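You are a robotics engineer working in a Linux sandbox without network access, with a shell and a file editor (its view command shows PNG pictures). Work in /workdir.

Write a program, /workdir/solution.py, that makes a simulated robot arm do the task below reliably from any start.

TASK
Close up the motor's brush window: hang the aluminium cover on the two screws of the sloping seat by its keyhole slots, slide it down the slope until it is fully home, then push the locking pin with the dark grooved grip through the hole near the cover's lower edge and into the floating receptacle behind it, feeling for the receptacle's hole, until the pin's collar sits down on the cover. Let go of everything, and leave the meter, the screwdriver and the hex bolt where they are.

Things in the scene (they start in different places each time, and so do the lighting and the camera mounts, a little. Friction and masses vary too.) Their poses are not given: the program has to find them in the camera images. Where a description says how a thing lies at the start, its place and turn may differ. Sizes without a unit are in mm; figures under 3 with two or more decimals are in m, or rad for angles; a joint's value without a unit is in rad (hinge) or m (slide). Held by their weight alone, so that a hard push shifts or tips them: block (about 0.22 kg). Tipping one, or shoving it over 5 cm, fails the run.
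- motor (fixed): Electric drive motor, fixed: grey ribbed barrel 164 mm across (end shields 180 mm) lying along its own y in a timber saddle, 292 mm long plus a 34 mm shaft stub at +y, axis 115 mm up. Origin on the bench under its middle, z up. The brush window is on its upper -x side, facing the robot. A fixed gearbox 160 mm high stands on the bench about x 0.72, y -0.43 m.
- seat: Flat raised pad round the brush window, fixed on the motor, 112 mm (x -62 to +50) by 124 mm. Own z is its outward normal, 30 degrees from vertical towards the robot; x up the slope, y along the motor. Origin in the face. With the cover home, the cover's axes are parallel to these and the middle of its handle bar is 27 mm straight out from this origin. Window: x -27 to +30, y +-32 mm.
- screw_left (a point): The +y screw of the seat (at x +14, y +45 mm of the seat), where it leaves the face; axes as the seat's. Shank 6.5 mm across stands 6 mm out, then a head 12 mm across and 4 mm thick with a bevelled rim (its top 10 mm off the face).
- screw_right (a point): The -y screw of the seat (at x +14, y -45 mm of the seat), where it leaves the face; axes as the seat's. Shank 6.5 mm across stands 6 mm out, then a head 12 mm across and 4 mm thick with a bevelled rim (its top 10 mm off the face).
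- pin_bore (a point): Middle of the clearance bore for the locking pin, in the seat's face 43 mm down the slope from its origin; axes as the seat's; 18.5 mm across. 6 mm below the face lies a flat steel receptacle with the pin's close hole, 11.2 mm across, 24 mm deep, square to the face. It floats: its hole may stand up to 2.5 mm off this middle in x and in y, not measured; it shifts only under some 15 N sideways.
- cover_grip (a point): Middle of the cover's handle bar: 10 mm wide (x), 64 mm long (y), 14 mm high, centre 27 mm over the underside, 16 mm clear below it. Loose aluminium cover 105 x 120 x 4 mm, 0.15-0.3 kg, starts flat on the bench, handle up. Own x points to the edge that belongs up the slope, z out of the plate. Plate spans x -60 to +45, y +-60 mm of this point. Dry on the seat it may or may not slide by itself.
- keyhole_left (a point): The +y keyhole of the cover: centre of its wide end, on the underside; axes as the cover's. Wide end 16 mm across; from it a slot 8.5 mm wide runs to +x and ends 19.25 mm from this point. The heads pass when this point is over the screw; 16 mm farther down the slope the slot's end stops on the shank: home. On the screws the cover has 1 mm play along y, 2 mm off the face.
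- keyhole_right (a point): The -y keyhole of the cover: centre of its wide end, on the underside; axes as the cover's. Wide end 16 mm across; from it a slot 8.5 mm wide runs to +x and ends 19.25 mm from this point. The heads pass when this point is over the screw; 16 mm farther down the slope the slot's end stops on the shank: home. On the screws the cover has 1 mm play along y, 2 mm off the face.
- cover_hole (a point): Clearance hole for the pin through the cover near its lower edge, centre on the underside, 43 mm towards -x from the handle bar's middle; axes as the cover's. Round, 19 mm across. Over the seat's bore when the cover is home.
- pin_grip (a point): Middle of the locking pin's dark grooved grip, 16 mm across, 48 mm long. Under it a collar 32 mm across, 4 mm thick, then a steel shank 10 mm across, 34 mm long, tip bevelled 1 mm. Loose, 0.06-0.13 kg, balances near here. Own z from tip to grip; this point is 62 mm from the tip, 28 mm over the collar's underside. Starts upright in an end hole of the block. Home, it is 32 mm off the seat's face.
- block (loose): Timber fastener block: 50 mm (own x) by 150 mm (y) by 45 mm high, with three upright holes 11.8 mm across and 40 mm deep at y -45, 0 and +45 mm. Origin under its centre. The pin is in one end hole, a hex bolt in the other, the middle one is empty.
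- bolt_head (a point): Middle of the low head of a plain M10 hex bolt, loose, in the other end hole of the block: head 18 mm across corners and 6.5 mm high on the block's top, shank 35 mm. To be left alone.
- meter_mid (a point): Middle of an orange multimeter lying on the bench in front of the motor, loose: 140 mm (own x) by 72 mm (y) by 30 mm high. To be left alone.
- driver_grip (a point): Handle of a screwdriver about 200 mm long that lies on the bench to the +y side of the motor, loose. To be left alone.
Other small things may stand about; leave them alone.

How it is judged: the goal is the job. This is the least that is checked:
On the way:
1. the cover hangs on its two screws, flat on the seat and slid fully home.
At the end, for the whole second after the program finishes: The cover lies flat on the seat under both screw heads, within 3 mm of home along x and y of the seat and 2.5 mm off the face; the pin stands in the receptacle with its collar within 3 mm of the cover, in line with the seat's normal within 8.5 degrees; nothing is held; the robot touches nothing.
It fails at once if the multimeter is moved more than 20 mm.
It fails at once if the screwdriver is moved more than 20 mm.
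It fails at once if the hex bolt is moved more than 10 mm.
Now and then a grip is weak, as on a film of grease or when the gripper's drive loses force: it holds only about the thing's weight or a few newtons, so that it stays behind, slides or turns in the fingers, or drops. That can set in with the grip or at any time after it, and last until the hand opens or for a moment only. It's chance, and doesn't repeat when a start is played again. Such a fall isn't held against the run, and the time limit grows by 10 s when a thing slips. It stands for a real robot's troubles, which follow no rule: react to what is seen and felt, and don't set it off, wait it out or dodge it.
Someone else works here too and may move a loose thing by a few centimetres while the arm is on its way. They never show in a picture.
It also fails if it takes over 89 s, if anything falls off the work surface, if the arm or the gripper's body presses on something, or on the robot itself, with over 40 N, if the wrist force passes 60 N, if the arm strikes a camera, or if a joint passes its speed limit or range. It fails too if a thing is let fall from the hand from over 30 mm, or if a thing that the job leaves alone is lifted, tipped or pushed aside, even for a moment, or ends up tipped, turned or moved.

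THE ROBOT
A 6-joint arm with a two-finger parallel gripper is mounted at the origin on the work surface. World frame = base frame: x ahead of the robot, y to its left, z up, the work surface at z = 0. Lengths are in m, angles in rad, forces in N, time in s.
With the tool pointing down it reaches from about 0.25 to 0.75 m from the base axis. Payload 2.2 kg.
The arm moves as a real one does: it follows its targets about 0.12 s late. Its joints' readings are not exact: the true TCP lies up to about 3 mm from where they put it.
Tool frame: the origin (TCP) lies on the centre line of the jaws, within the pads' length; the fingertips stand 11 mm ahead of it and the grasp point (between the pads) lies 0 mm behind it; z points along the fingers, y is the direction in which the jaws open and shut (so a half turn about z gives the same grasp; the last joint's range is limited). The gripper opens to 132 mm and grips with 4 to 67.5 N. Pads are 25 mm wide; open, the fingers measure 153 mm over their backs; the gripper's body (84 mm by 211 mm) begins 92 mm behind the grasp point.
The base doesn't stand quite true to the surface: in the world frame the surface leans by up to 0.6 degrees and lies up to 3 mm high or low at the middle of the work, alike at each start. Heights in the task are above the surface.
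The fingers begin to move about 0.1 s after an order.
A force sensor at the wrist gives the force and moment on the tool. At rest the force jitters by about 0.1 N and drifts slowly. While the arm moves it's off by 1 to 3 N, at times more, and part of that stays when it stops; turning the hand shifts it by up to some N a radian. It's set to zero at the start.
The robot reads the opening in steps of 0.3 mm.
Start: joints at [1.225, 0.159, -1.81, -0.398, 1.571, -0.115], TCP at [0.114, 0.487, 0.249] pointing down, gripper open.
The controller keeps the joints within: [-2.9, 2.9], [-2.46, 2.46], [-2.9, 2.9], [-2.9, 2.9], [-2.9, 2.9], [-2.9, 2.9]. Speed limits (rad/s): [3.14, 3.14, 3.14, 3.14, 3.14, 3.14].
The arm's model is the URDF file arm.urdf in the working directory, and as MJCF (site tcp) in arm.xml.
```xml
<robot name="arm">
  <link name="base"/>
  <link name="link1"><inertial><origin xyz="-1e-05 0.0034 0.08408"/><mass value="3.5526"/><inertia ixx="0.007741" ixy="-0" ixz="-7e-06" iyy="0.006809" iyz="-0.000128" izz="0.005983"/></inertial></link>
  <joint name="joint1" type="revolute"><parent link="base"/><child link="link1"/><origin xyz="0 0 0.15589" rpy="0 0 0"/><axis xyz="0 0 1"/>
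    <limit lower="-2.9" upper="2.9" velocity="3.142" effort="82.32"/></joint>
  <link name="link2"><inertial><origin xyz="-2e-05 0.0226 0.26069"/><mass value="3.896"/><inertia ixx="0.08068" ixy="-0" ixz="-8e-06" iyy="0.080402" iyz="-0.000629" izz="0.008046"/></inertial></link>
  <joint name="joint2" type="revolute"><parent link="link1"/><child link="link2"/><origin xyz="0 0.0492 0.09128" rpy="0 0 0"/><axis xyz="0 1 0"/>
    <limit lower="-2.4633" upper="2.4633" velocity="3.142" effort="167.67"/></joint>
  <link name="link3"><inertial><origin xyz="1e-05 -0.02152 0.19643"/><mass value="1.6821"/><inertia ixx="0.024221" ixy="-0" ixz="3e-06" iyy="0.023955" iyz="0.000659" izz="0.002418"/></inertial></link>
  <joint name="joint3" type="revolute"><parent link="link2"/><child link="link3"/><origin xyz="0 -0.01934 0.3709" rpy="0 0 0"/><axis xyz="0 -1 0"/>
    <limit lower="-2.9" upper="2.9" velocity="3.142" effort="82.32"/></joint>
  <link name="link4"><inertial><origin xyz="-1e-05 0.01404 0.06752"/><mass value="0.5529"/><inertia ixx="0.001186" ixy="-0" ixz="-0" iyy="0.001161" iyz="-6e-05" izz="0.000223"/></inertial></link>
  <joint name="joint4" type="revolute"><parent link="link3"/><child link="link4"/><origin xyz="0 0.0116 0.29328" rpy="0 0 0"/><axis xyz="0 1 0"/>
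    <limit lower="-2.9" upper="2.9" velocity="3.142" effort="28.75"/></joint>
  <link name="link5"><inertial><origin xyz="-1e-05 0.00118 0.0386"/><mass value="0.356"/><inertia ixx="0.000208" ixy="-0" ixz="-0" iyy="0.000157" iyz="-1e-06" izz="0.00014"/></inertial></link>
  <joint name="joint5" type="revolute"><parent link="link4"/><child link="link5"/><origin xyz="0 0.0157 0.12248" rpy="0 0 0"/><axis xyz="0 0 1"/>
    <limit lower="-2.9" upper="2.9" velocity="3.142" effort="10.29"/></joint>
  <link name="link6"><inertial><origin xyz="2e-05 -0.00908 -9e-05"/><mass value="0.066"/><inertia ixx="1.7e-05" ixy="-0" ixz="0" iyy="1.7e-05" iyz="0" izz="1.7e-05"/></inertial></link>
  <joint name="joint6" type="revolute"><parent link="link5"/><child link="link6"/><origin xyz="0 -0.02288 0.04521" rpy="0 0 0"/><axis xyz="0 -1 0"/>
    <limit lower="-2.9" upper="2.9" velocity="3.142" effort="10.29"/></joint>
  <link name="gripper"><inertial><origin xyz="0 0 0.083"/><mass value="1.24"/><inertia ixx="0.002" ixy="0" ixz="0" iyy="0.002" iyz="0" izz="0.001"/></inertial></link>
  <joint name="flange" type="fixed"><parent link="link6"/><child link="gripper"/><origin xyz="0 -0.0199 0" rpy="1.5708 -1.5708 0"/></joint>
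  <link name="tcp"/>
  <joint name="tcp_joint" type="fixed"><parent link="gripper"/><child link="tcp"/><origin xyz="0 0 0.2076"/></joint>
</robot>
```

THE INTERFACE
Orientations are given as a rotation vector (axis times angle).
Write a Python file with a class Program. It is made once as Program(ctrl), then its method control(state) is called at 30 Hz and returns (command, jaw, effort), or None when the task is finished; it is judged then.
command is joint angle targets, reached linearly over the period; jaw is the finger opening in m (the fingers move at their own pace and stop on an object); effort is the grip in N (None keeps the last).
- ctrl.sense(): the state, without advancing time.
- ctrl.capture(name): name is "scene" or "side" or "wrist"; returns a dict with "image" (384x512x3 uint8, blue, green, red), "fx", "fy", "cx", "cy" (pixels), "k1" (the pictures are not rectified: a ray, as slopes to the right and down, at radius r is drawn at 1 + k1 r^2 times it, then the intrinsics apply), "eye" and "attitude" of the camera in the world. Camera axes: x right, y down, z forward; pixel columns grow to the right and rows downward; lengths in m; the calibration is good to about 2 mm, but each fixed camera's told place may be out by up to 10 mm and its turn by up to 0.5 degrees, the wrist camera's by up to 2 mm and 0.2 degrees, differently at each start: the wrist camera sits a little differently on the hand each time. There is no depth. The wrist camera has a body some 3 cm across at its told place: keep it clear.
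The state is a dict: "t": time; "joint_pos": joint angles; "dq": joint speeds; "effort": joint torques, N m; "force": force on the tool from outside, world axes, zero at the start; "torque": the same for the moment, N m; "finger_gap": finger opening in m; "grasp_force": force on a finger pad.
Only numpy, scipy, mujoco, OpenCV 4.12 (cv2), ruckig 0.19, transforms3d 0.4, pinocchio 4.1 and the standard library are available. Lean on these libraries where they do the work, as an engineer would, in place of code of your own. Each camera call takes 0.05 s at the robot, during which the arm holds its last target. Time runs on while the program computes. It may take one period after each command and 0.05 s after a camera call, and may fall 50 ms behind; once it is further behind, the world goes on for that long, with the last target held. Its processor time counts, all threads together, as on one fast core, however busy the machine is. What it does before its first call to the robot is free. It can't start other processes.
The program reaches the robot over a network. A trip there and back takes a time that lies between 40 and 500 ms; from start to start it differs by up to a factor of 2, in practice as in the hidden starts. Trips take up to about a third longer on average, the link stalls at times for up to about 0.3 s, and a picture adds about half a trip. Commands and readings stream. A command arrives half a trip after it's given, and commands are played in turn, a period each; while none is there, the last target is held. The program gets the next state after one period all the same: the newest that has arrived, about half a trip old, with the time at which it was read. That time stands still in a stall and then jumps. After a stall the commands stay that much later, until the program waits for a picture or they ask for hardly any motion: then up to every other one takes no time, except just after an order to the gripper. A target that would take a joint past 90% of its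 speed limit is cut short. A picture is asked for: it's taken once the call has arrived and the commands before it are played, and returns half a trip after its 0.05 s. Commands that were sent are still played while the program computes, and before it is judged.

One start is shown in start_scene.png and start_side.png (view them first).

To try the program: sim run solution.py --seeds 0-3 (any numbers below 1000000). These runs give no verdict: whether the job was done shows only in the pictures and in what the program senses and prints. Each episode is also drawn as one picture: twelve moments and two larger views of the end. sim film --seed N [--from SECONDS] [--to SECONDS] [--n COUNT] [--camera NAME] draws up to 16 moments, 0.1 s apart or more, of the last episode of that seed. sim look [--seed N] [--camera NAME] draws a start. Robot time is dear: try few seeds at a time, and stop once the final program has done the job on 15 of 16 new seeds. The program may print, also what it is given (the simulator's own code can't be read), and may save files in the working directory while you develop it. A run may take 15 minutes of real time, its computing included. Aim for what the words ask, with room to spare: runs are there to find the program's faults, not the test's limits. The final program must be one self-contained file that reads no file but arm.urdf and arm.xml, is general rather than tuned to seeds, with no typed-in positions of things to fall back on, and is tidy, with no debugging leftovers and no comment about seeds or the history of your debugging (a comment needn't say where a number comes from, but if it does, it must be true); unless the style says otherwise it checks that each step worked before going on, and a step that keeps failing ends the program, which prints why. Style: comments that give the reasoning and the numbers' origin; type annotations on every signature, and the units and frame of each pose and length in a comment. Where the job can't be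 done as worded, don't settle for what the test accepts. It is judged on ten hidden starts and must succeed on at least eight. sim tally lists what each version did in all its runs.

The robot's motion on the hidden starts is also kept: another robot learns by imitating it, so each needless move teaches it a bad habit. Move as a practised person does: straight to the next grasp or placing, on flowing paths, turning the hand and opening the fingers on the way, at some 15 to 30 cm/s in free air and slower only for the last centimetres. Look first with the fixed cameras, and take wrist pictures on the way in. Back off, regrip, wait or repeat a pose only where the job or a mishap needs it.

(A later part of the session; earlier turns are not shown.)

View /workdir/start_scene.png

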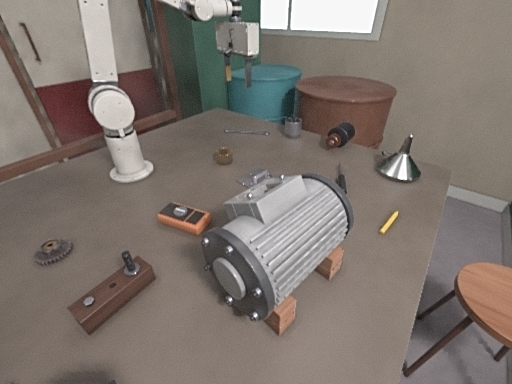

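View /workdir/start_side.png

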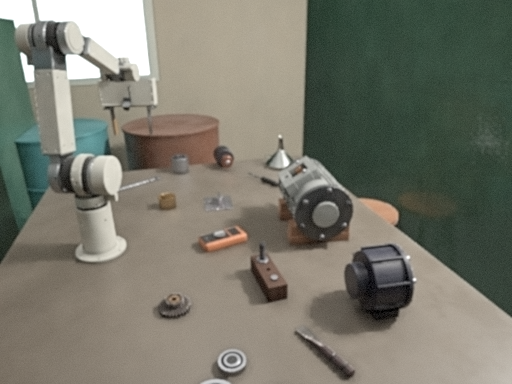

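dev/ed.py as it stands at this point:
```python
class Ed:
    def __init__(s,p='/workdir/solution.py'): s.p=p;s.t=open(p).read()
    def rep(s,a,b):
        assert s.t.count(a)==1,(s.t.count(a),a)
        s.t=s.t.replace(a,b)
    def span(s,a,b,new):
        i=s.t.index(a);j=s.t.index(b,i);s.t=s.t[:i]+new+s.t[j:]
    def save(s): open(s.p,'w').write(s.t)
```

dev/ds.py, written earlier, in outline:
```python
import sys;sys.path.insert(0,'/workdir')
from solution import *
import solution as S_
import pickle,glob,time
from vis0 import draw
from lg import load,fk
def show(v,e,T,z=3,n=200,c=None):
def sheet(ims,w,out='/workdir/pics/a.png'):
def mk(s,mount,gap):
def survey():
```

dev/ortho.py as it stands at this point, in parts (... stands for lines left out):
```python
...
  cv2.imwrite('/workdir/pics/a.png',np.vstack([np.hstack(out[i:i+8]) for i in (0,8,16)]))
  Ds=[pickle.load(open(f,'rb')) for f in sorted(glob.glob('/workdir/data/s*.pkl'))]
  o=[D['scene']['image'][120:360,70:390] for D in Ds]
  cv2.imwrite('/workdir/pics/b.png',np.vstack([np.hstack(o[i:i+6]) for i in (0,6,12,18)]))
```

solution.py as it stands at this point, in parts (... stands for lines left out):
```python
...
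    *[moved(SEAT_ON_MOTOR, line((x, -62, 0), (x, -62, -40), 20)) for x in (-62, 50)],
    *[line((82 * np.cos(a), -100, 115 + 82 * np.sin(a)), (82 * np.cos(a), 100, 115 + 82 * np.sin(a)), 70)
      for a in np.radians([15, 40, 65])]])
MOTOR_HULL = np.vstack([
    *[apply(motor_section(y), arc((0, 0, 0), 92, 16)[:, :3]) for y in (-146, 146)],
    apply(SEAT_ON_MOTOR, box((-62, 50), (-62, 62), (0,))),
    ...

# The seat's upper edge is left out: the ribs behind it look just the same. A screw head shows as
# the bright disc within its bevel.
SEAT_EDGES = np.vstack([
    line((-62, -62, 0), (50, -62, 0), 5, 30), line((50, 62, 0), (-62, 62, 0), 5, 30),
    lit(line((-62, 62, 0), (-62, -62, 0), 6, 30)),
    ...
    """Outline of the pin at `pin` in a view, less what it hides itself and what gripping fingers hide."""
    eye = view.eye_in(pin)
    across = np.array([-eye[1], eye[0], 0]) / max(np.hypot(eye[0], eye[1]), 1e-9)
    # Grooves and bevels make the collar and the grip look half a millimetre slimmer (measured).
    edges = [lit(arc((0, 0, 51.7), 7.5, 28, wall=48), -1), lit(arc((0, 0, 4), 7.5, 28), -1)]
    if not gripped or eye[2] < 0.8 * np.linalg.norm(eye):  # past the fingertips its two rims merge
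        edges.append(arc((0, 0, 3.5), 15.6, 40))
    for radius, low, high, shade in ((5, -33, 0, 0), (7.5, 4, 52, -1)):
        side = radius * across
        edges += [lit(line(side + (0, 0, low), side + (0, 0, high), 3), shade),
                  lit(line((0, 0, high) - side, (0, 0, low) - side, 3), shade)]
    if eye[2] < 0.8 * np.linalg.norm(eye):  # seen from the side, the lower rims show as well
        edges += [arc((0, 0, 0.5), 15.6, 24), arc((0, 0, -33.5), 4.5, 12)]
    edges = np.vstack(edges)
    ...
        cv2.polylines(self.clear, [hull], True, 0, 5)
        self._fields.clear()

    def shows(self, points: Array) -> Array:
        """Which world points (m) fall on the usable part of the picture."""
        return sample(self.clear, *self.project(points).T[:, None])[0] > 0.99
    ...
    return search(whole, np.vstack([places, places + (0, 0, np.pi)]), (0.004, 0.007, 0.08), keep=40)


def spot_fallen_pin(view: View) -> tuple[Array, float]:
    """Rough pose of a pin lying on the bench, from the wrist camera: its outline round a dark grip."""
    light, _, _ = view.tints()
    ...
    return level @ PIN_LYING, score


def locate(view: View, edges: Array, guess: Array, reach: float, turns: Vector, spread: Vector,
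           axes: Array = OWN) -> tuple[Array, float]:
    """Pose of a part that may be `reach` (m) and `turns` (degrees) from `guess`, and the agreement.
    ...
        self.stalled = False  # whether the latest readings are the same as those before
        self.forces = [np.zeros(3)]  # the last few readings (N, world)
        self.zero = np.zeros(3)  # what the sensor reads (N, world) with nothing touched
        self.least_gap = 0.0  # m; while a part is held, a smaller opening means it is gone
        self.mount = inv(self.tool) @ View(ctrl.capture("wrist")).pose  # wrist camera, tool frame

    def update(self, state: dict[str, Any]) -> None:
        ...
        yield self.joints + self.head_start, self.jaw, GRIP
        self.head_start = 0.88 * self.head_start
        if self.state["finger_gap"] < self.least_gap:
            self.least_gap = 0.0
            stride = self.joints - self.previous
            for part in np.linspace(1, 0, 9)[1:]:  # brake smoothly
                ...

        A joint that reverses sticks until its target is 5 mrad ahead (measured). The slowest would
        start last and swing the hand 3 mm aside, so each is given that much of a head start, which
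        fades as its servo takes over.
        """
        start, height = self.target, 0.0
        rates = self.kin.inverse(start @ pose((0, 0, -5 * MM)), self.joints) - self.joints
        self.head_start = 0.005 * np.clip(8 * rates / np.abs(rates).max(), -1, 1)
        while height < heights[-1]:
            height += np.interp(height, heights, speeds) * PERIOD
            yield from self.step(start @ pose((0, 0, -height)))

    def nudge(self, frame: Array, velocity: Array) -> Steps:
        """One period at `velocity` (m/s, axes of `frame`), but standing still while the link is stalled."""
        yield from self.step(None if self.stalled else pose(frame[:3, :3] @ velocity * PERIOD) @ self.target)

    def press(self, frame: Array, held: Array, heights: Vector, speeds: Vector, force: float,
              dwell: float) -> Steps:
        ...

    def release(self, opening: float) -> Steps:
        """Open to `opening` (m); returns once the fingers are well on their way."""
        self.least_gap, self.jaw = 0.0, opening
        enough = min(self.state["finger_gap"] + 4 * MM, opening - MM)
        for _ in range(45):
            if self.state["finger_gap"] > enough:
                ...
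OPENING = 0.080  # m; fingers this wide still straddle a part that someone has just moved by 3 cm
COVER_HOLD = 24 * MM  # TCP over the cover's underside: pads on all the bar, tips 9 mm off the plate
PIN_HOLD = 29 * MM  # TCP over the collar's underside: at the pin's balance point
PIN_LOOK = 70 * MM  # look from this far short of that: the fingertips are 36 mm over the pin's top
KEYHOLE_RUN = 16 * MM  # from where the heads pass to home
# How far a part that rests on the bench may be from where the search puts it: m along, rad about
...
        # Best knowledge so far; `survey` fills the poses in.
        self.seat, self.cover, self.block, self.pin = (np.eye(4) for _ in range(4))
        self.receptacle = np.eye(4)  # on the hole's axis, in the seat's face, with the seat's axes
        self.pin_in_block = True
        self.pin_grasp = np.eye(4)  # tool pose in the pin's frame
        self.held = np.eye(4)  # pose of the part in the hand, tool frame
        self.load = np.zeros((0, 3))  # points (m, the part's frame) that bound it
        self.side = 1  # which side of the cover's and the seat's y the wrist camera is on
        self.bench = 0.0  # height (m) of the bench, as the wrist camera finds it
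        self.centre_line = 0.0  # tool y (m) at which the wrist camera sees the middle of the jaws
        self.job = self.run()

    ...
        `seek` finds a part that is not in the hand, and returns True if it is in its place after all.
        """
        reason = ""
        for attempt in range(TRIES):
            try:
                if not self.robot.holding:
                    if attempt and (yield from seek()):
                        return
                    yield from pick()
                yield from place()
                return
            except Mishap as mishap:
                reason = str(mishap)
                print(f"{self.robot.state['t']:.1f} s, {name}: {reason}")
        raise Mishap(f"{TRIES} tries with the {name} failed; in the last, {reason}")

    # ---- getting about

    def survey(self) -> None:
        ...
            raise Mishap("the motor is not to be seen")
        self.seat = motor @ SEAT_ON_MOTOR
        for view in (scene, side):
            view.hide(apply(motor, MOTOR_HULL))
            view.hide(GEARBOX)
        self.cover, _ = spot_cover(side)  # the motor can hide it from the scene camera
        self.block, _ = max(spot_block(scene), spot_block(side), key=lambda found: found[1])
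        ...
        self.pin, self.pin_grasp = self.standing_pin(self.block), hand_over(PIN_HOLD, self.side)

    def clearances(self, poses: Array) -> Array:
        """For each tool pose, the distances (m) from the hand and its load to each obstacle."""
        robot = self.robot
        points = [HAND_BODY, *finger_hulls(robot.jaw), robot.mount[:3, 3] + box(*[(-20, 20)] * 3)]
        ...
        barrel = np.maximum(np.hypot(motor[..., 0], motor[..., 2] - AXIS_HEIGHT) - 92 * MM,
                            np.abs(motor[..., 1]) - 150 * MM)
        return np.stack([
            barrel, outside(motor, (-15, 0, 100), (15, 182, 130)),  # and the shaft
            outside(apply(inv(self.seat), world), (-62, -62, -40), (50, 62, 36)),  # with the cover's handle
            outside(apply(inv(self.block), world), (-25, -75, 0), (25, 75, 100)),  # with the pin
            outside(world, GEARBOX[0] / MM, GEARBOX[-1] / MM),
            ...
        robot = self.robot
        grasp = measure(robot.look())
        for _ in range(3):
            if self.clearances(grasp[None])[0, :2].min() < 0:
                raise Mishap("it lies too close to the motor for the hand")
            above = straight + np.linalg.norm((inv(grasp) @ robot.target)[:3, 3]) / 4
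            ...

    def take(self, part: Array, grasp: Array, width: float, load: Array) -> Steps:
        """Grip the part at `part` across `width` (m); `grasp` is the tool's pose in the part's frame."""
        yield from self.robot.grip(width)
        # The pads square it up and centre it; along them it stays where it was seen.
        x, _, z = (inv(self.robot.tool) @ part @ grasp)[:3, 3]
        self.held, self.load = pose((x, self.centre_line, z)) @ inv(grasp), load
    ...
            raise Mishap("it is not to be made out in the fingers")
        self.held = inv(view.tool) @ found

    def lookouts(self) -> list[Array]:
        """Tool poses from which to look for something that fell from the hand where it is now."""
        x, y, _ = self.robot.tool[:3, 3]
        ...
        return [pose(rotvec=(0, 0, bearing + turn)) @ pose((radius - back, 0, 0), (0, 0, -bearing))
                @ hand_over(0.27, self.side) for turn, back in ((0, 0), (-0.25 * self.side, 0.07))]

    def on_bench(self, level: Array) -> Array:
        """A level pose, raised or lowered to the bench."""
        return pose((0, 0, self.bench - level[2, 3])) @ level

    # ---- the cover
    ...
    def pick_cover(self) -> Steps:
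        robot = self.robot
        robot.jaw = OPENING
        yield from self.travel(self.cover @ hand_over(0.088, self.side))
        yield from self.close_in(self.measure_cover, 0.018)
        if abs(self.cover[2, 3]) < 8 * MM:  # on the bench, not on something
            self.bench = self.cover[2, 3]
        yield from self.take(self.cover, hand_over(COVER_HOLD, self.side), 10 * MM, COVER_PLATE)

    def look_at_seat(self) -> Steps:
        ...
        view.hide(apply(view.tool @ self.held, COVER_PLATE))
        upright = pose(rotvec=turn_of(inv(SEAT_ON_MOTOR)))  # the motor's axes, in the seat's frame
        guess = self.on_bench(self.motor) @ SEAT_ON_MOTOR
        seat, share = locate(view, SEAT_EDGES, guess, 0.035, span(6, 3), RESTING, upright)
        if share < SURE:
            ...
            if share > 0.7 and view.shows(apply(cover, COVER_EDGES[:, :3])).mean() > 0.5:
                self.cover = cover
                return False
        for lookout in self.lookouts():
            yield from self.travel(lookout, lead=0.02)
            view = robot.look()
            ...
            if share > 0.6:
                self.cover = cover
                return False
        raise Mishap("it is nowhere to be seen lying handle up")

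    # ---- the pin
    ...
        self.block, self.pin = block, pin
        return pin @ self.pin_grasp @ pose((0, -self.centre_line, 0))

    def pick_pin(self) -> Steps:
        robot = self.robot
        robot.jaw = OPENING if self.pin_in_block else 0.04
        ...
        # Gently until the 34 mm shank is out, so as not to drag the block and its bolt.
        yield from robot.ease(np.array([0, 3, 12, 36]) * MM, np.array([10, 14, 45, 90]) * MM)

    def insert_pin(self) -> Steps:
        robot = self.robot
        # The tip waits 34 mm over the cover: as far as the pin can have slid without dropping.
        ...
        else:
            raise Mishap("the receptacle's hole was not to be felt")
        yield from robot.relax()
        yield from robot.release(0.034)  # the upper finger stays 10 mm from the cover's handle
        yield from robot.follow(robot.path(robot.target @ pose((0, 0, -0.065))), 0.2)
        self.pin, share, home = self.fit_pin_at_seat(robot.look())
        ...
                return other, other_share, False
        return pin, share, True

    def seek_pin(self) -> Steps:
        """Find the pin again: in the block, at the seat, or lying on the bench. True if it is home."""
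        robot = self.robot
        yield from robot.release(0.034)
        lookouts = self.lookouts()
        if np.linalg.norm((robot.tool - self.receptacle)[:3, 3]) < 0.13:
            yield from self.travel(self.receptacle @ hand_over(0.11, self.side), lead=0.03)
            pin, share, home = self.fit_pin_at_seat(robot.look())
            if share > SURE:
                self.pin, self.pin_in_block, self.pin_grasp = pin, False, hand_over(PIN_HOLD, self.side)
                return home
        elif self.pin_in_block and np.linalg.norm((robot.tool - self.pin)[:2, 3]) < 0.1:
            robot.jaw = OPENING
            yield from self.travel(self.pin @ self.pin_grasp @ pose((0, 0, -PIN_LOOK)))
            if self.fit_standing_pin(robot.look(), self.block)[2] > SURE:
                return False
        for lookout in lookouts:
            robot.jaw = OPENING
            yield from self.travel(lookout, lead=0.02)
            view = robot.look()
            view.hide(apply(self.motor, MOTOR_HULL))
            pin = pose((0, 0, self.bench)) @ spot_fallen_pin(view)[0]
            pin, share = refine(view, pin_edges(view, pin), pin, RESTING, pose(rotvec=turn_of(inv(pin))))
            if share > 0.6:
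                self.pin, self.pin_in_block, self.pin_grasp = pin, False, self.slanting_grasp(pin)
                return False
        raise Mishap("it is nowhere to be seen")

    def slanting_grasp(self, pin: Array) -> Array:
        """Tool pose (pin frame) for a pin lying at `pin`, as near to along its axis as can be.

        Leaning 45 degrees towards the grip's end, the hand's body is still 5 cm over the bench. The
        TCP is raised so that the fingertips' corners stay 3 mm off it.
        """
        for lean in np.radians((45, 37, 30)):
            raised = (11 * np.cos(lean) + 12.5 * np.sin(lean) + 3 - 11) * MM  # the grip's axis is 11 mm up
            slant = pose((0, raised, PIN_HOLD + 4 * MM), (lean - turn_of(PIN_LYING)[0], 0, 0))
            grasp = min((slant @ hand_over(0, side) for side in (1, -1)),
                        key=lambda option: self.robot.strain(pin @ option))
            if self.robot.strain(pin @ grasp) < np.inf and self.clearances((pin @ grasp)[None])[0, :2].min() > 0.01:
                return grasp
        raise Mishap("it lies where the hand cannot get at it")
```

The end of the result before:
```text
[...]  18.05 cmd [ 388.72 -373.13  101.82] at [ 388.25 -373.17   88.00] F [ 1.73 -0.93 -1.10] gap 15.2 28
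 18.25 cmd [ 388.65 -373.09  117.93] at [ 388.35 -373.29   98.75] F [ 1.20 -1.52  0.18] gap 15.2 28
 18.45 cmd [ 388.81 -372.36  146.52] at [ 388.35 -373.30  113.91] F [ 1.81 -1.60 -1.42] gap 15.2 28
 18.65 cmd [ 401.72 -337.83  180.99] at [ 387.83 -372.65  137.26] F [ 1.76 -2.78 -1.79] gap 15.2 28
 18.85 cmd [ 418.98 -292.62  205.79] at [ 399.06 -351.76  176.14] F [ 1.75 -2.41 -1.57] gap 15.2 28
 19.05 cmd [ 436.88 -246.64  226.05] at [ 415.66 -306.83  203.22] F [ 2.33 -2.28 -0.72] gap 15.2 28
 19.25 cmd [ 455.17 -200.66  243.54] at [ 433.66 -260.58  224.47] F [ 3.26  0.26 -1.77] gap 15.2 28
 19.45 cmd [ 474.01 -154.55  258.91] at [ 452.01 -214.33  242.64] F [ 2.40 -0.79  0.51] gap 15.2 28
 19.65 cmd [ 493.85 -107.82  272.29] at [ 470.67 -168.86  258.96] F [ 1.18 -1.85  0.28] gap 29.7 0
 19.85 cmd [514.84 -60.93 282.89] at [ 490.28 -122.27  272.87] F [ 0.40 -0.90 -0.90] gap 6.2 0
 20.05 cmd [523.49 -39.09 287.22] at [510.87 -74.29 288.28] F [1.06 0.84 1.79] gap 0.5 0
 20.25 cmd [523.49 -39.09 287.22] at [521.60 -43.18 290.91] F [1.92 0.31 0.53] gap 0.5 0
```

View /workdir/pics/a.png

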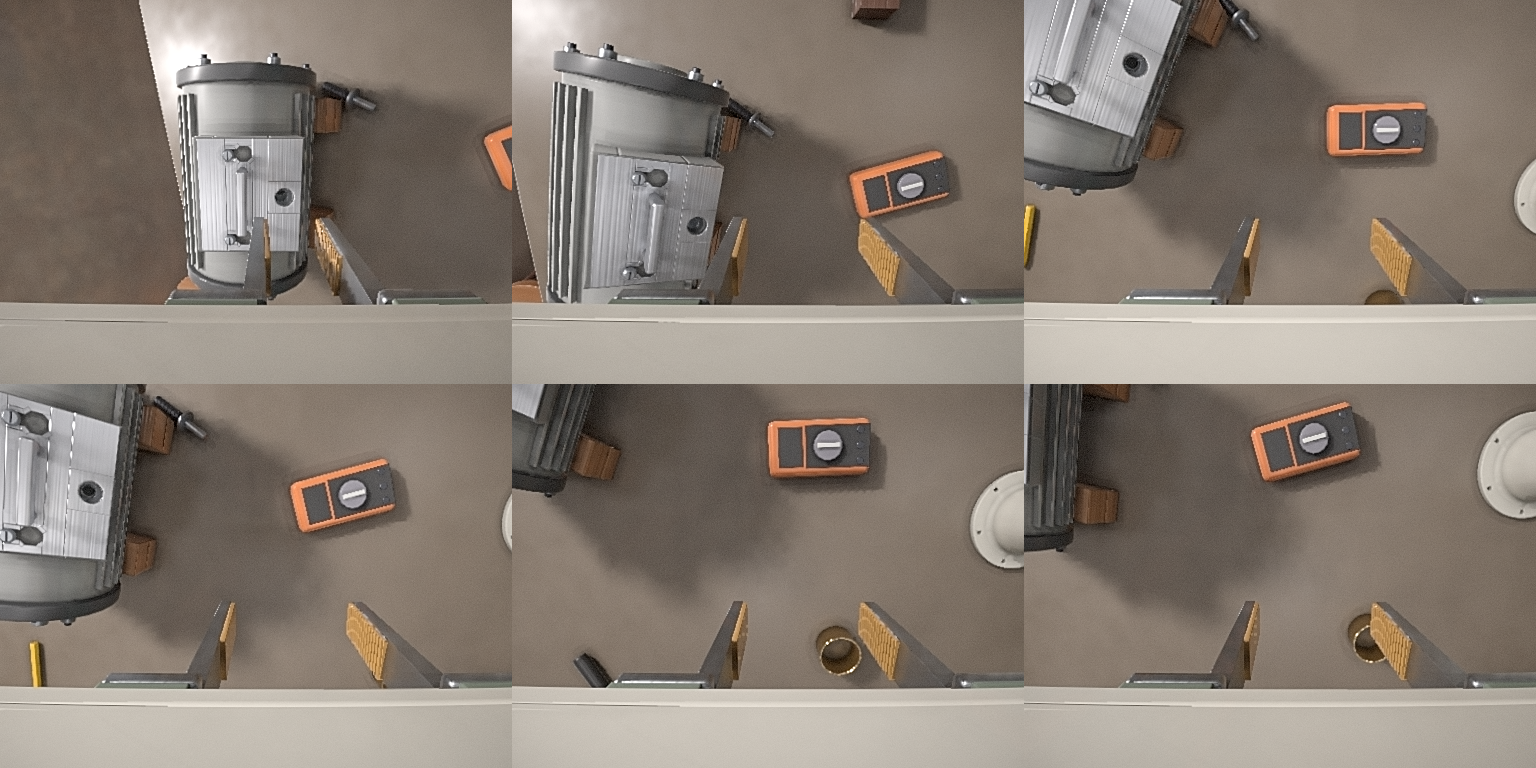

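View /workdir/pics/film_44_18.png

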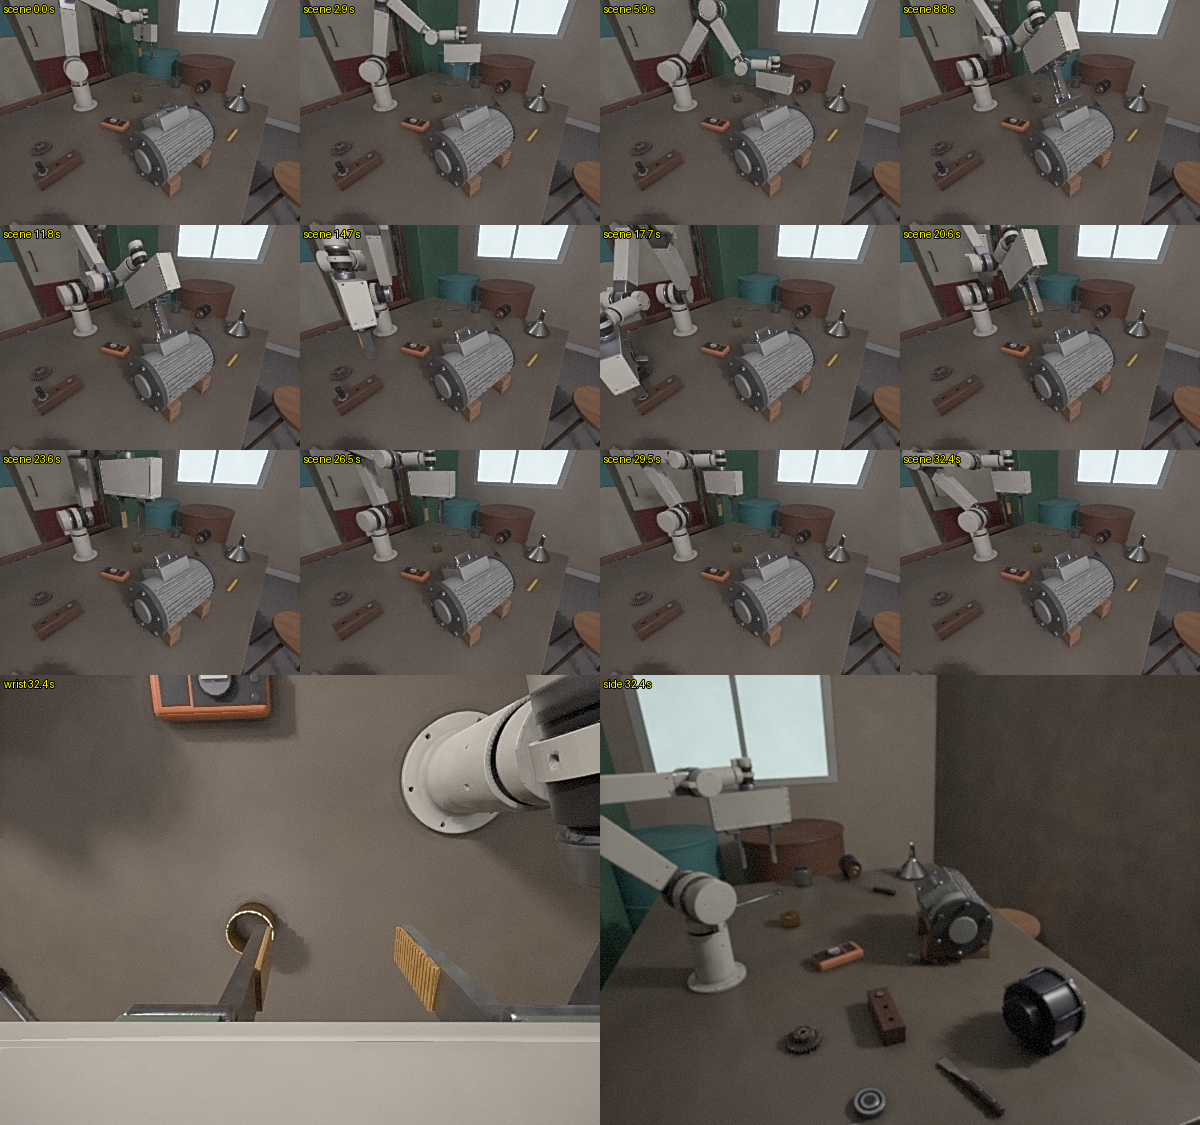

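```bash
cd /workdir/dev; python3 - <<'E'
from ed import *
e=Ed()
e.span("MOTOR_HULL =","SEAT_EDGES","""MOTOR_HULL = np.vstack([*[apply(motor_section(y), arc((0, 0, 0), 92, 16)[:, :3]) for y in (-146, 146)],
                        apply(SEAT_ON_MOTOR, box((-62, 50), (-62, 62), (0,)))])
SADDLE = box((-85, 85), (-115, 115), (0, 55))  # motor frame (measured)

# The seat's upper edge is left out: the ribs behind it look just the same. A screw head shows as
# the bright disc within its bevel.
""")
e.rep("            view.hide(apply(motor, MOTOR_HULL))\n","            view.hide(apply(motor, np.vstack([MOTOR_HULL, SADDLE])))\n")
e.save()
E
cat > t8.py <<'E'
from ds import *
ims=[]
for s in sys.argv[1].split(','):
  I,V,L=run(s);M=L['seat']@inv(SEAT_ON_MOTOR)
  for v in V[int(sys.argv[2]):]:
    v.hide(apply(M,MOTOR_HULL));t=time.process_time()
    p,sc=spot_fallen_pin(v);p=pose((0,0,.002))@p
    T,q=refine(v,pin_edges(v,p),p,RESTING,pose(rotvec=turn_of(inv(p))));print(s,T[:3,3],round(sc,2),round(q,2),round(time.process_time()-t,2))
    ims.append(show(v,pin_edges(v,T),T,z=4,n=100))
sheet(ims,4)
E
OPENBLAS_NUM_THREADS=1 python3 t8.py 18 6
```

View /workdir/pics/a.png

```text
18 [ 0.55 -0.11  0.02] 0.8 0.61 0.12
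18 [ 0.36 -0.03  0.02] 0.71 0.43 0.11
18 [0.35 0.01 0.02] 0.67 0.38 0.1
18 [ 0.55 -0.11  0.02] 0.83 0.7 0.1
18 [0.35 0.01 0.02] 0.73 0.43 0.1
18 [0.35 0.01 0.02] 0.72 0.51 0.11
18 [0.35 0.00 0.02] 0.72 0.57 0.13
18 [0.35 0.00 0.02] 0.74 0.57 0.11
18 [0.35 0.00 0.02] 0.71 0.55 0.12
```

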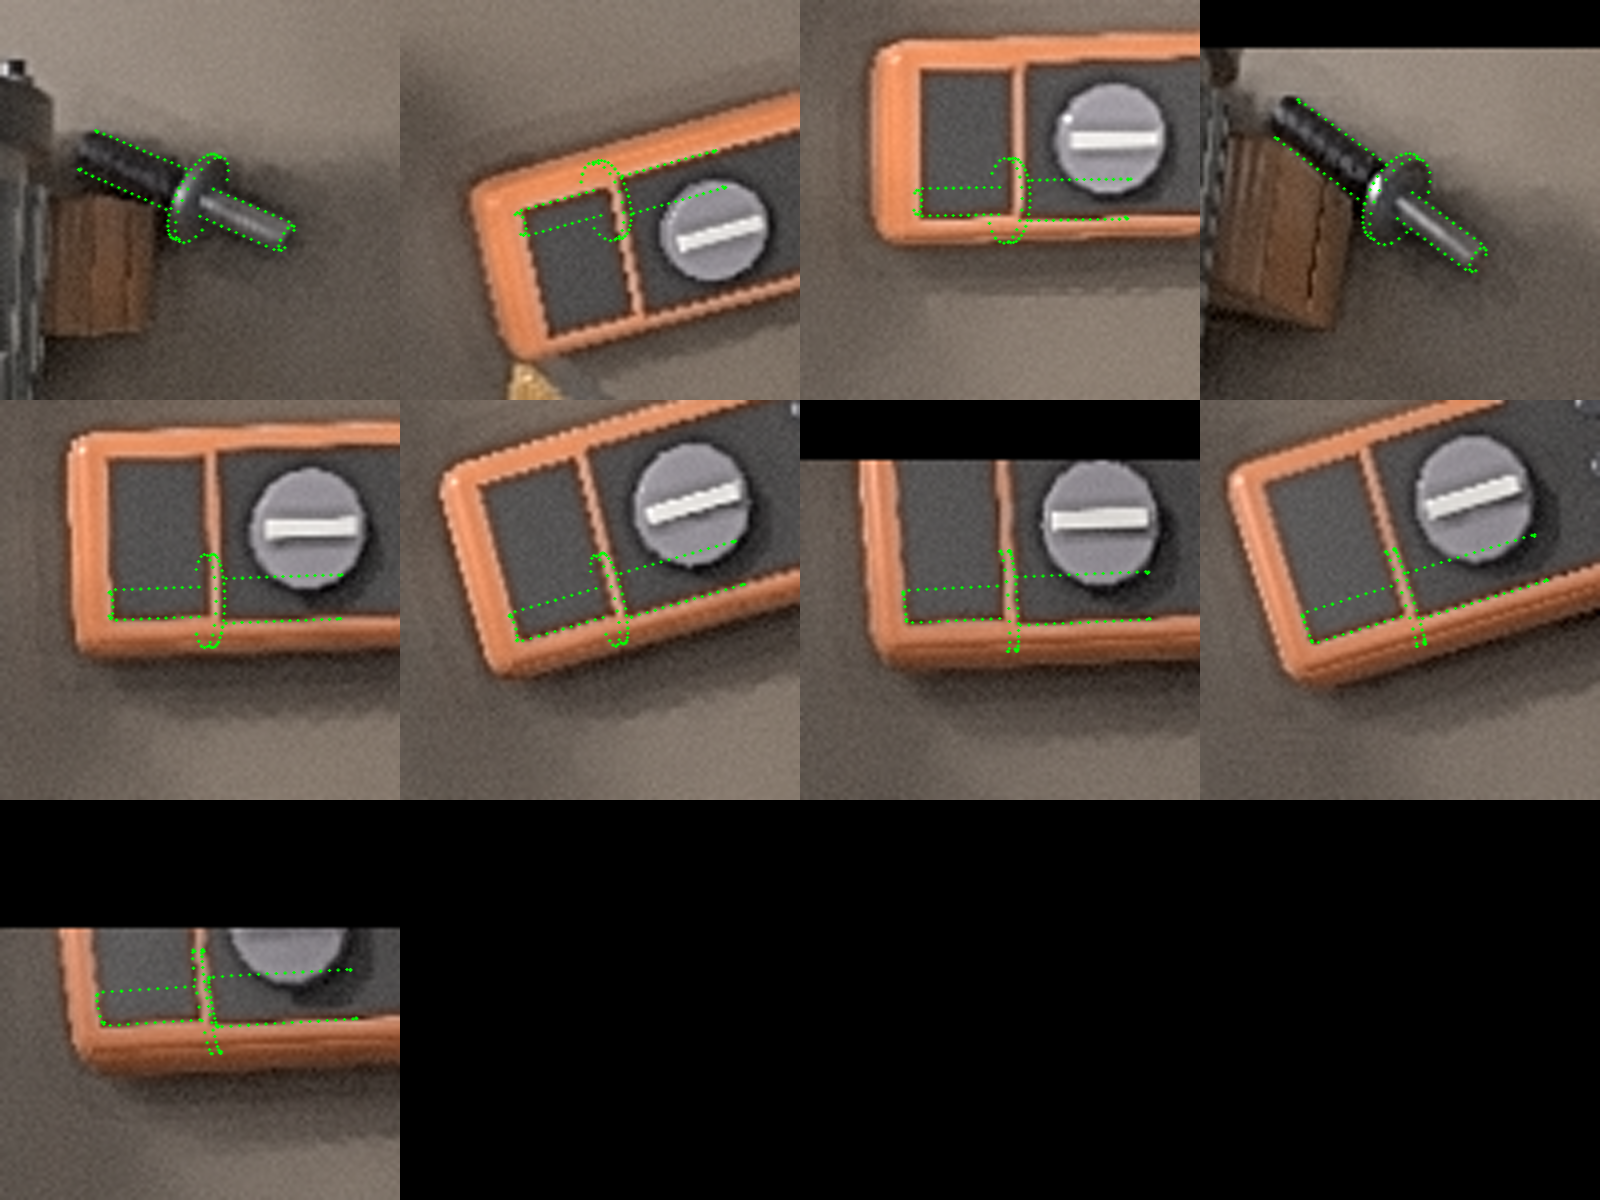

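```bash
cd /workdir/dev; python3 - <<'E'
from ed import *
e=Ed()
e.span("def spot_fallen_pin(","def locate(",'''def spot_fallen_pin(view: View) -> Array:
    """Rough pose of a pin lying on the bench, from the wrist camera: its outline round a dark grip."""
    light, red, _ = view.tints()
    # The meter's dark face has edges enough to pass for a pin, so all within its orange rim is out.
    rims, _ = cv2.findContours(np.uint8((red > 0.3) & (light + red > 0.1)), cv2.RETR_EXTERNAL, cv2.CHAIN_APPROX_SIMPLE)
    for hull in map(cv2.convexHull, rims):
        if cv2.contourArea(hull) > 1000:
            view.hide_pixels(hull)
    dark = np.clip(cv2.morphologyEx(light, cv2.MORPH_BLACKHAT, np.ones((25, 25))) / 0.6, 0, 1) * view.clear
    left, grip, right = (apply(PIN_LYING, box(x, (0,), (14, 24, 34, 44))) for x in ((-13,), (-3, 3), (13,)))

    def score(poses: Array, blur: float) -> Array:
        beside = np.maximum(view.values(dark, left, poses), view.values(dark, right, poses))
        return view.edge_match(LYING_EDGES, poses, blur / 2) + 0.6 * (view.values(dark, grip, poses) - beside)

    middles = bench_places(0.005, (0,))
    darkness = [view.values(dark, box((-3, 3), (-3, 3), (12,)), planar(part)) for part in np.array_split(middles, 4)]
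    middles = middles[np.argsort(-np.concatenate(darkness))[:800]]
    places = (middles[:, None] + grid((0,), (0,), np.radians(np.arange(0, 360, 15)))).reshape(-1, 3)
    places[:, :2] -= planar(places)[:, :2, :3] @ grip.mean(0)
    return search(score, places, (0.002, 0.002, 0.08), keep=60)[0] @ PIN_LYING


''')
e.span("    def hide(","    def shows(",'''    def hide_pixels(self, hull: Array) -> None:
        """Ignore a convex polygon of the picture, and a rim of 3 pixels."""
        cv2.fillConvexPoly(self.clear, hull, 0)
        cv2.polylines(self.clear, [hull], True, 0, 5)
        self._fields.clear()

    def hide(self, points: Array) -> None:
        """Ignore what the convex hull of world points (m) covers."""
        self.hide_pixels(cv2.convexHull(np.round(self.project(points)).astype(np.int32)))

''')
e.span("    # Grooves and bevels make","    for radius, low, high, shade",'''    from_side = eye[2] < 0.8 * np.linalg.norm(eye)
    # Grooves and bevels make the collar and the grip look half a millimetre slimmer (measured).
    edges = [lit(arc((0, 0, 51.7), 7.5, 28, wall=0 if eye[2] < 0.052 else 48), -1), lit(arc((0, 0, 4), 7.5, 28), -1)]
    if from_side or not gripped:  # past the fingertips, the collar's two rims can't be told apart
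        edges.append(arc((0, 0, 3.5), 15.6, 40))
''')
e.rep("    if eye[2] < 0.8 * np.linalg.norm(eye):  # seen from the side, the lower rims show as well","    if from_side:  # the lower rims show as well")
# grip loss
e.rep('''            self.least_gap = 0.0
            stride =''','''            self.least_gap, self.let_go_at = 0.0, self.tool[:3, 3]
            stride =''')
e.rep("        self.mount =","        self.let_go_at = self.tool[:3, 3]  # m, world: where the hand last opened or lost its part\n        self.mount =")
e.rep("        self.least_gap, self.jaw = 0.0, opening\n","        if self.holding:\n            self.let_go_at = self.tool[:3, 3]\n        self.least_gap, self.jaw = 0.0, opening\n")
e.rep('''        yield from self.robot.grip(width)
''','''        self.robot.let_go_at = part[:3, 3]
        yield from self.robot.grip(width)
''') if 0 else None
e.span("    def lookouts(","    def on_bench(",'''    def lookouts(self, place: Array) -> list[Array]:
        """Tool poses from which to look for something that fell from over `place` (m, world)."""
        bearing, radius = np.arctan2(place[1], place[0]), np.clip(np.hypot(place[0], place[1]), 0.4, 0.5)
        # High enough to clear the motor. The first is short of the place, so that it has the clear
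        # middle of the picture; the others show what the fingers or the motor hide from it.
        return [pose(rotvec=(0, 0, bearing - turn * self.side)) @ pose((radius - back, 0, 0), (0, 0, -bearing))
                @ hand_over(0.27, self.side) for turn, back in ((0.05, 0.02), (0.35, 0.08), (-0.25, 0.08))]

''')
e.rep("for lookout in self.lookouts():","for lookout in self.lookouts(robot.let_go_at):")
e.rep('''            yield from self.travel(self.cover @ hand_over(0.088, self.side))
''','') if 0 else None
e.rep('''        yield from self.travel(self.cover @ hand_over(0.088, self.side))
''','''        robot.let_go_at = self.cover[:3, 3]
        yield from self.travel(self.cover @ hand_over(0.088, self.side))
''')
e.t=e.t.replace("let_go_at","last_had")
e.rep("  # m, world: where the hand last opened or lost its part","  # m, world: where the part in question was last seen or held")
e.span("        for attempt in range(TRIES):","    # ---- getting about",'''        for attempt in range(TRIES):
            if attempt and not self.robot.holding and (yield from seek()):
                return
            try:
                if not self.robot.holding:
                    yield from pick()
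                yield from place()
                return
            except Mishap as mishap:
                reason = str(mishap)
                print(f"{self.robot.state['t']:.1f} s, {name}: {reason}")
        raise Mishap(f"{TRIES} tries with the {name} failed; in the last, {reason}")

''')
e.rep('raise Mishap("it is nowhere to be seen lying handle up")','raise Mishap("the cover is nowhere to be seen lying handle up")')
e.rep('''            barrel, outside(motor, (-15, 0, 100), (15, 182, 130)),  # and the shaft
''','''            np.min([barrel, outside(motor, (-15, 0, 100), (15, 182, 130)),  # with the shaft and the saddle
                    outside(np.abs(motor), (0, 70, 0), SADDLE[-1] / MM)], axis=0),
''')
e.rep("            if self.clearances(grasp[None])[0, :2].min() < 0:","            if self.clearances(grasp[None])[0, 0] < 0:")
e.rep('"""For each tool pose, the distances (m) from the hand and its load to each obstacle."""','"""For each tool pose, the distances (m) from the hand and its load to each obstacle, motor first."""')
e.span("    def pick_pin(","    def insert_pin(",'''    def grip_pin(self) -> Steps:
        robot = self.robot
        robot.jaw, robot.last_had = OPENING if self.pin_in_block else PIN_OPENING, self.pin[:3, 3]
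        yield from self.travel(self.pin @ self.pin_grasp @ pose((0, 0, -PIN_LOOK)), lead=0.025)
        yield from self.close_in(self.measure_pin, 0.036)
        yield from self.take(self.pin, self.pin_grasp, PIN_GRIP if self.pin_grasp[2, 3] > 0 else PIN_SHANK, PIN_POINTS)

    def pick_pin(self) -> Steps:
        robot = self.robot
        if not self.pin_in_block and self.pin[2, 3] < 0.04:  # it lies on the bench
            yield from self.plan_lying_pin()
        yield from self.grip_pin()
        down = robot.target
        # Gently until the 34 mm shank is out, so as not to drag the block and its bolt.
        while not (yield from robot.ease(np.array([0, 3, 12, 36]) * MM, np.array([10, 14, 45, 90]) * MM)):
            print(f"{robot.state['t']:.1f} s, pin: the pads' force fell away; gripping it afresh")
            yield from robot.follow(robot.path(down), 0.04)
            yield from robot.wait(0.2)
            yield from robot.release(0.024)
            yield from robot.grip(PIN_GRIP)

''')
e.rep("        while not (yield from robot.ease(np.array([0, 3, 12, 36]) * MM, np.array([10, 14, 45, 90]) * MM)):\n","""        for _ in range(TRIES):
            if (yield from robot.ease(np.array([0, 3, 12, 36]) * MM, np.array([10, 14, 45, 90]) * MM)):
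                return
""")
e.rep("            yield from robot.grip(PIN_GRIP)\n","            yield from robot.grip(PIN_GRIP)\n        raise Mishap(\"the grip on it stays weak\")\n")
e.rep('''        fades as its servo takes over.
''','''        fades as its servo takes over. Stops and returns False if the pads' force fails early on.
''')
e.rep('''        while height < heights[-1]:
            height += np.interp(height, heights, speeds) * PERIOD
            yield from self.step(start @ pose((0, 0, -height)))
''','''        while height < heights[-1]:
            height += np.interp(height, heights, speeds) * PERIOD
            yield from self.step(start @ pose((0, 0, -height)))
            weak = weak + 1 if self.state["grasp_force"] < GRIP / 2 else 0
            if weak * PERIOD > 0.25 and height < 20 * MM:
                return False
        return True
''')
e.rep("start, height = self.target, 0.0","start, height, weak = self.target, 0.0, 0")
e.rep("yield from robot.release(0.034)  # the upper finger stays 10 mm from the cover's handle","yield from robot.release(PIN_OPENING)")
e.rep("PIN_LOOK =","PIN_OPENING = 34 * MM  # where room is short; at the seat it leaves 10 mm to the cover's handle\nPIN_GRIP, PIN_SHANK = 15.5 * MM, 10 * MM  # between the pads, which sink a little into the grooves\nPIN_LOOK =")
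e.rep("PIN_LOOK = 70 * MM  # look from this far short of that","PIN_LOOK = 70 * MM  # look from this far short of the grasp")
i=e.t.index("    def seek_pin(")
e.t=e.t[:i]+'''    def seek_pin(self) -> Steps:
        """Find the pin again: in the block, at the seat, or lying on the bench. True if it is home."""
        robot = self.robot
        yield from robot.release(PIN_OPENING)
        if np.linalg.norm(robot.last_had - self.receptacle[:3, 3]) < 0.12:
            yield from self.travel(self.receptacle @ hand_over(0.11, self.side), lead=0.03)
            pin, share, home = self.fit_pin_at_seat(robot.look())
            if share > SURE:
                self.pin, self.pin_in_block, self.pin_grasp = pin, False, hand_over(PIN_HOLD, self.side)
                return home
        elif self.pin_in_block and np.linalg.norm((robot.last_had - self.pin[:3, 3])[:2]) < 0.06:
            robot.jaw = OPENING
            yield from self.travel(self.pin @ self.pin_grasp @ pose((0, 0, -PIN_LOOK)))
            if self.fit_standing_pin(robot.look(), self.block)[2] > SURE:
                return False
        robot.jaw = OPENING
        for lookout in self.lookouts(robot.last_had):
            yield from self.travel(lookout, lead=0.02)
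            view = robot.look()
            view.hide(apply(self.motor, MOTOR_HULL))
            pin = pose((0, 0, self.bench)) @ spot_fallen_pin(view)
            pin, share = refine(view, pin_edges(view, pin), pin, RESTING, pose(rotvec=turn_of(inv(pin))))
            if share > SURE:
                self.pin, self.pin_in_block = pin, False
                return False
        raise Mishap("the pin is nowhere to be seen")

    def lying_grasp(self, pin: Array, ways: Sequence[tuple[float, float]]) -> Array | None:
        """Tool pose (pin frame) for a pin lying at `pin`: the first of the `ways` that is free, if any.

        A way is a place on the pin's axis (mm) and the hand's lean towards the grip's end (degrees).
        """
        for along, degrees in ways:
            lean = np.radians(degrees)
            # The TCP goes over the axis by as much as keeps the fingertips' corners 3 mm off the bench.
            corner = (11 * np.cos(lean) + 12.5 * abs(np.sin(lean)) + 3) * MM
            raised = max(0.0, corner - apply(PIN_LYING, (0, 0, along * MM))[2])
            slant = pose((0, raised, along * MM), (lean - turn_of(PIN_LYING)[0], 0, 0))
            options = [slant @ hand_over(0, side) for side in (1, -1)]
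            for grasp in sorted(options, key=lambda option: self.robot.strain(pin @ option)):
                room = self.clearances((pin @ grasp)[None])[0, :-1].min()
                if room > 5 * MM and self.robot.strain(pin @ grasp) < np.inf:
                    return grasp
        return None

    def plan_lying_pin(self) -> Steps:
        """Choose a grasp from which the lying pin can be inserted, first moving the pin if there is none.

        That takes a hand that leans well towards the grip's end: at 45 degrees its body is still
        5 cm over the bench, and later clears the seat by as much.
        """
        robot, slanting = self.robot, ((33, 45), (33, 37))
        robot.jaw = PIN_OPENING
        grasp = self.lying_grasp(self.pin, slanting)
        if grasp is None:
            grasp = self.lying_grasp(self.pin, ((24, 0), (-20, 0), (-20, -25), (-20, -45)))
            if grasp is None:
                raise Mishap("it lies where the hand cannot get at it")
            self.pin_grasp = grasp
            yield from self.grip_pin()
            yield from robot.ease(np.array([0, 10]) * MM, np.array([15, 60]) * MM)
            # Lay it where the cover lay, which is known to be free, turned the handiest way.
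            places = [self.free_place @ pose(rotvec=(0, 0, turn)) @ PIN_LYING for turn in np.arange(12) * np.pi / 6]
            places = [place for place in places if self.lying_grasp(place, slanting[:1]) is not None]
            if not places:
                raise Mishap("there is no room to lay it down")
            self.pin = min(places, key=lambda place: robot.strain(place @ inv(self.held)))
            yield from self.travel(pose((0, 0, 15 * MM)) @ self.pin @ inv(self.held), lead=0.02)
            yield from robot.press(pose(self.pin[:3, 3]), self.held, np.array([-4, 6, 12]) * MM,
                                   np.array([10, 12, 20]) * MM, force=4.0, dwell=0.0)
            yield from robot.release(PIN_OPENING)
            grasp = self.lying_grasp(self.pin, slanting)
            if grasp is None:
                raise Mishap("it lies where the hand cannot get at it")
        self.pin_grasp = grasp
'''
e.rep("        self.pin_in_block = True\n","        self.free_place = np.eye(4)  # level, on the bench\n        self.pin_in_block = True\n")
e.rep('''        if abs(self.cover[2, 3]) < 8 * MM:  # on the bench, not on something
            self.bench = self.cover[2, 3]
''','''        if not self.bench_known:  # it lies flat only before a fall, for all one knows
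            self.bench_known, self.free_place = True, pose(self.cover[:3, 3])
''')
e.rep("        self.free_place = np.eye(4)  # level, on the bench\n","")
e.rep("        self.bench = 0.0  # height (m) of the bench, as the wrist camera finds it\n","        self.free_place = np.eye(4)  # where the cover first lay: free afterwards, and at the bench's height\n        self.bench_known = False\n")
e.rep("pose((0, 0, self.bench - level[2, 3])) @ level","pose((0, 0, self.free_place[2, 3] - level[2, 3])) @ level")
e.rep("pose((0, 0, self.bench)) @ spot_fallen_pin(view)","self.on_bench(np.eye(4)) @ spot_fallen_pin(view)")
e.rep("        if not self.bench_known:  # it lies flat only before a fall, for all one knows","        if not self.bench_known:  # after a fall it might lie on something")
e.save()
E
sed -i 's/p,sc=spot_fallen_pin(v)/p=spot_fallen_pin(v);sc=0/' t8.py; OPENBLAS_NUM_THREADS=1 python3 t8.py 18 6
python3 - <<'E'
from ds import *
I,V,L=run(18);M=L['seat']@inv(SEAT_ON_MOTOR);ims=[]
e=np.vstack([moved(pose((0,y*MM,0)),rect(-85,85,22,z,6)) for y in(-92,92) for z in (0,55)])
for v in V[6],V[9]:
    im=cv2.resize(v.image.astype(np.uint8),None,fx=2,fy=2);draw(v,e,M,im,2);ims.append(im[:600])
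sheet(ims,2,'/workdir/pics/b.png')
E
```

View /workdir/pics/b.png

```text
18 [ 0.55 -0.11  0.02] 0 0.56 0.19
18 [ 0.56 -0.12  0.02] 0 0.25 0.2
18 [ 0.52 -0.10  0.02] 0 0.24 0.2
18 [ 0.55 -0.11  0.02] 0 0.64 0.2
18 [0.31 0.02 0.02] 0 0.34 0.2
18 [0.32 0.02 0.02] 0 0.34 0.21
18 [0.33 0.02 0.02] 0 0.2 0.21
18 [0.25 0.25 0.02] 0 0.2 0.21
18 [0.32 0.02 0.02] 0 0.24 0.19
```

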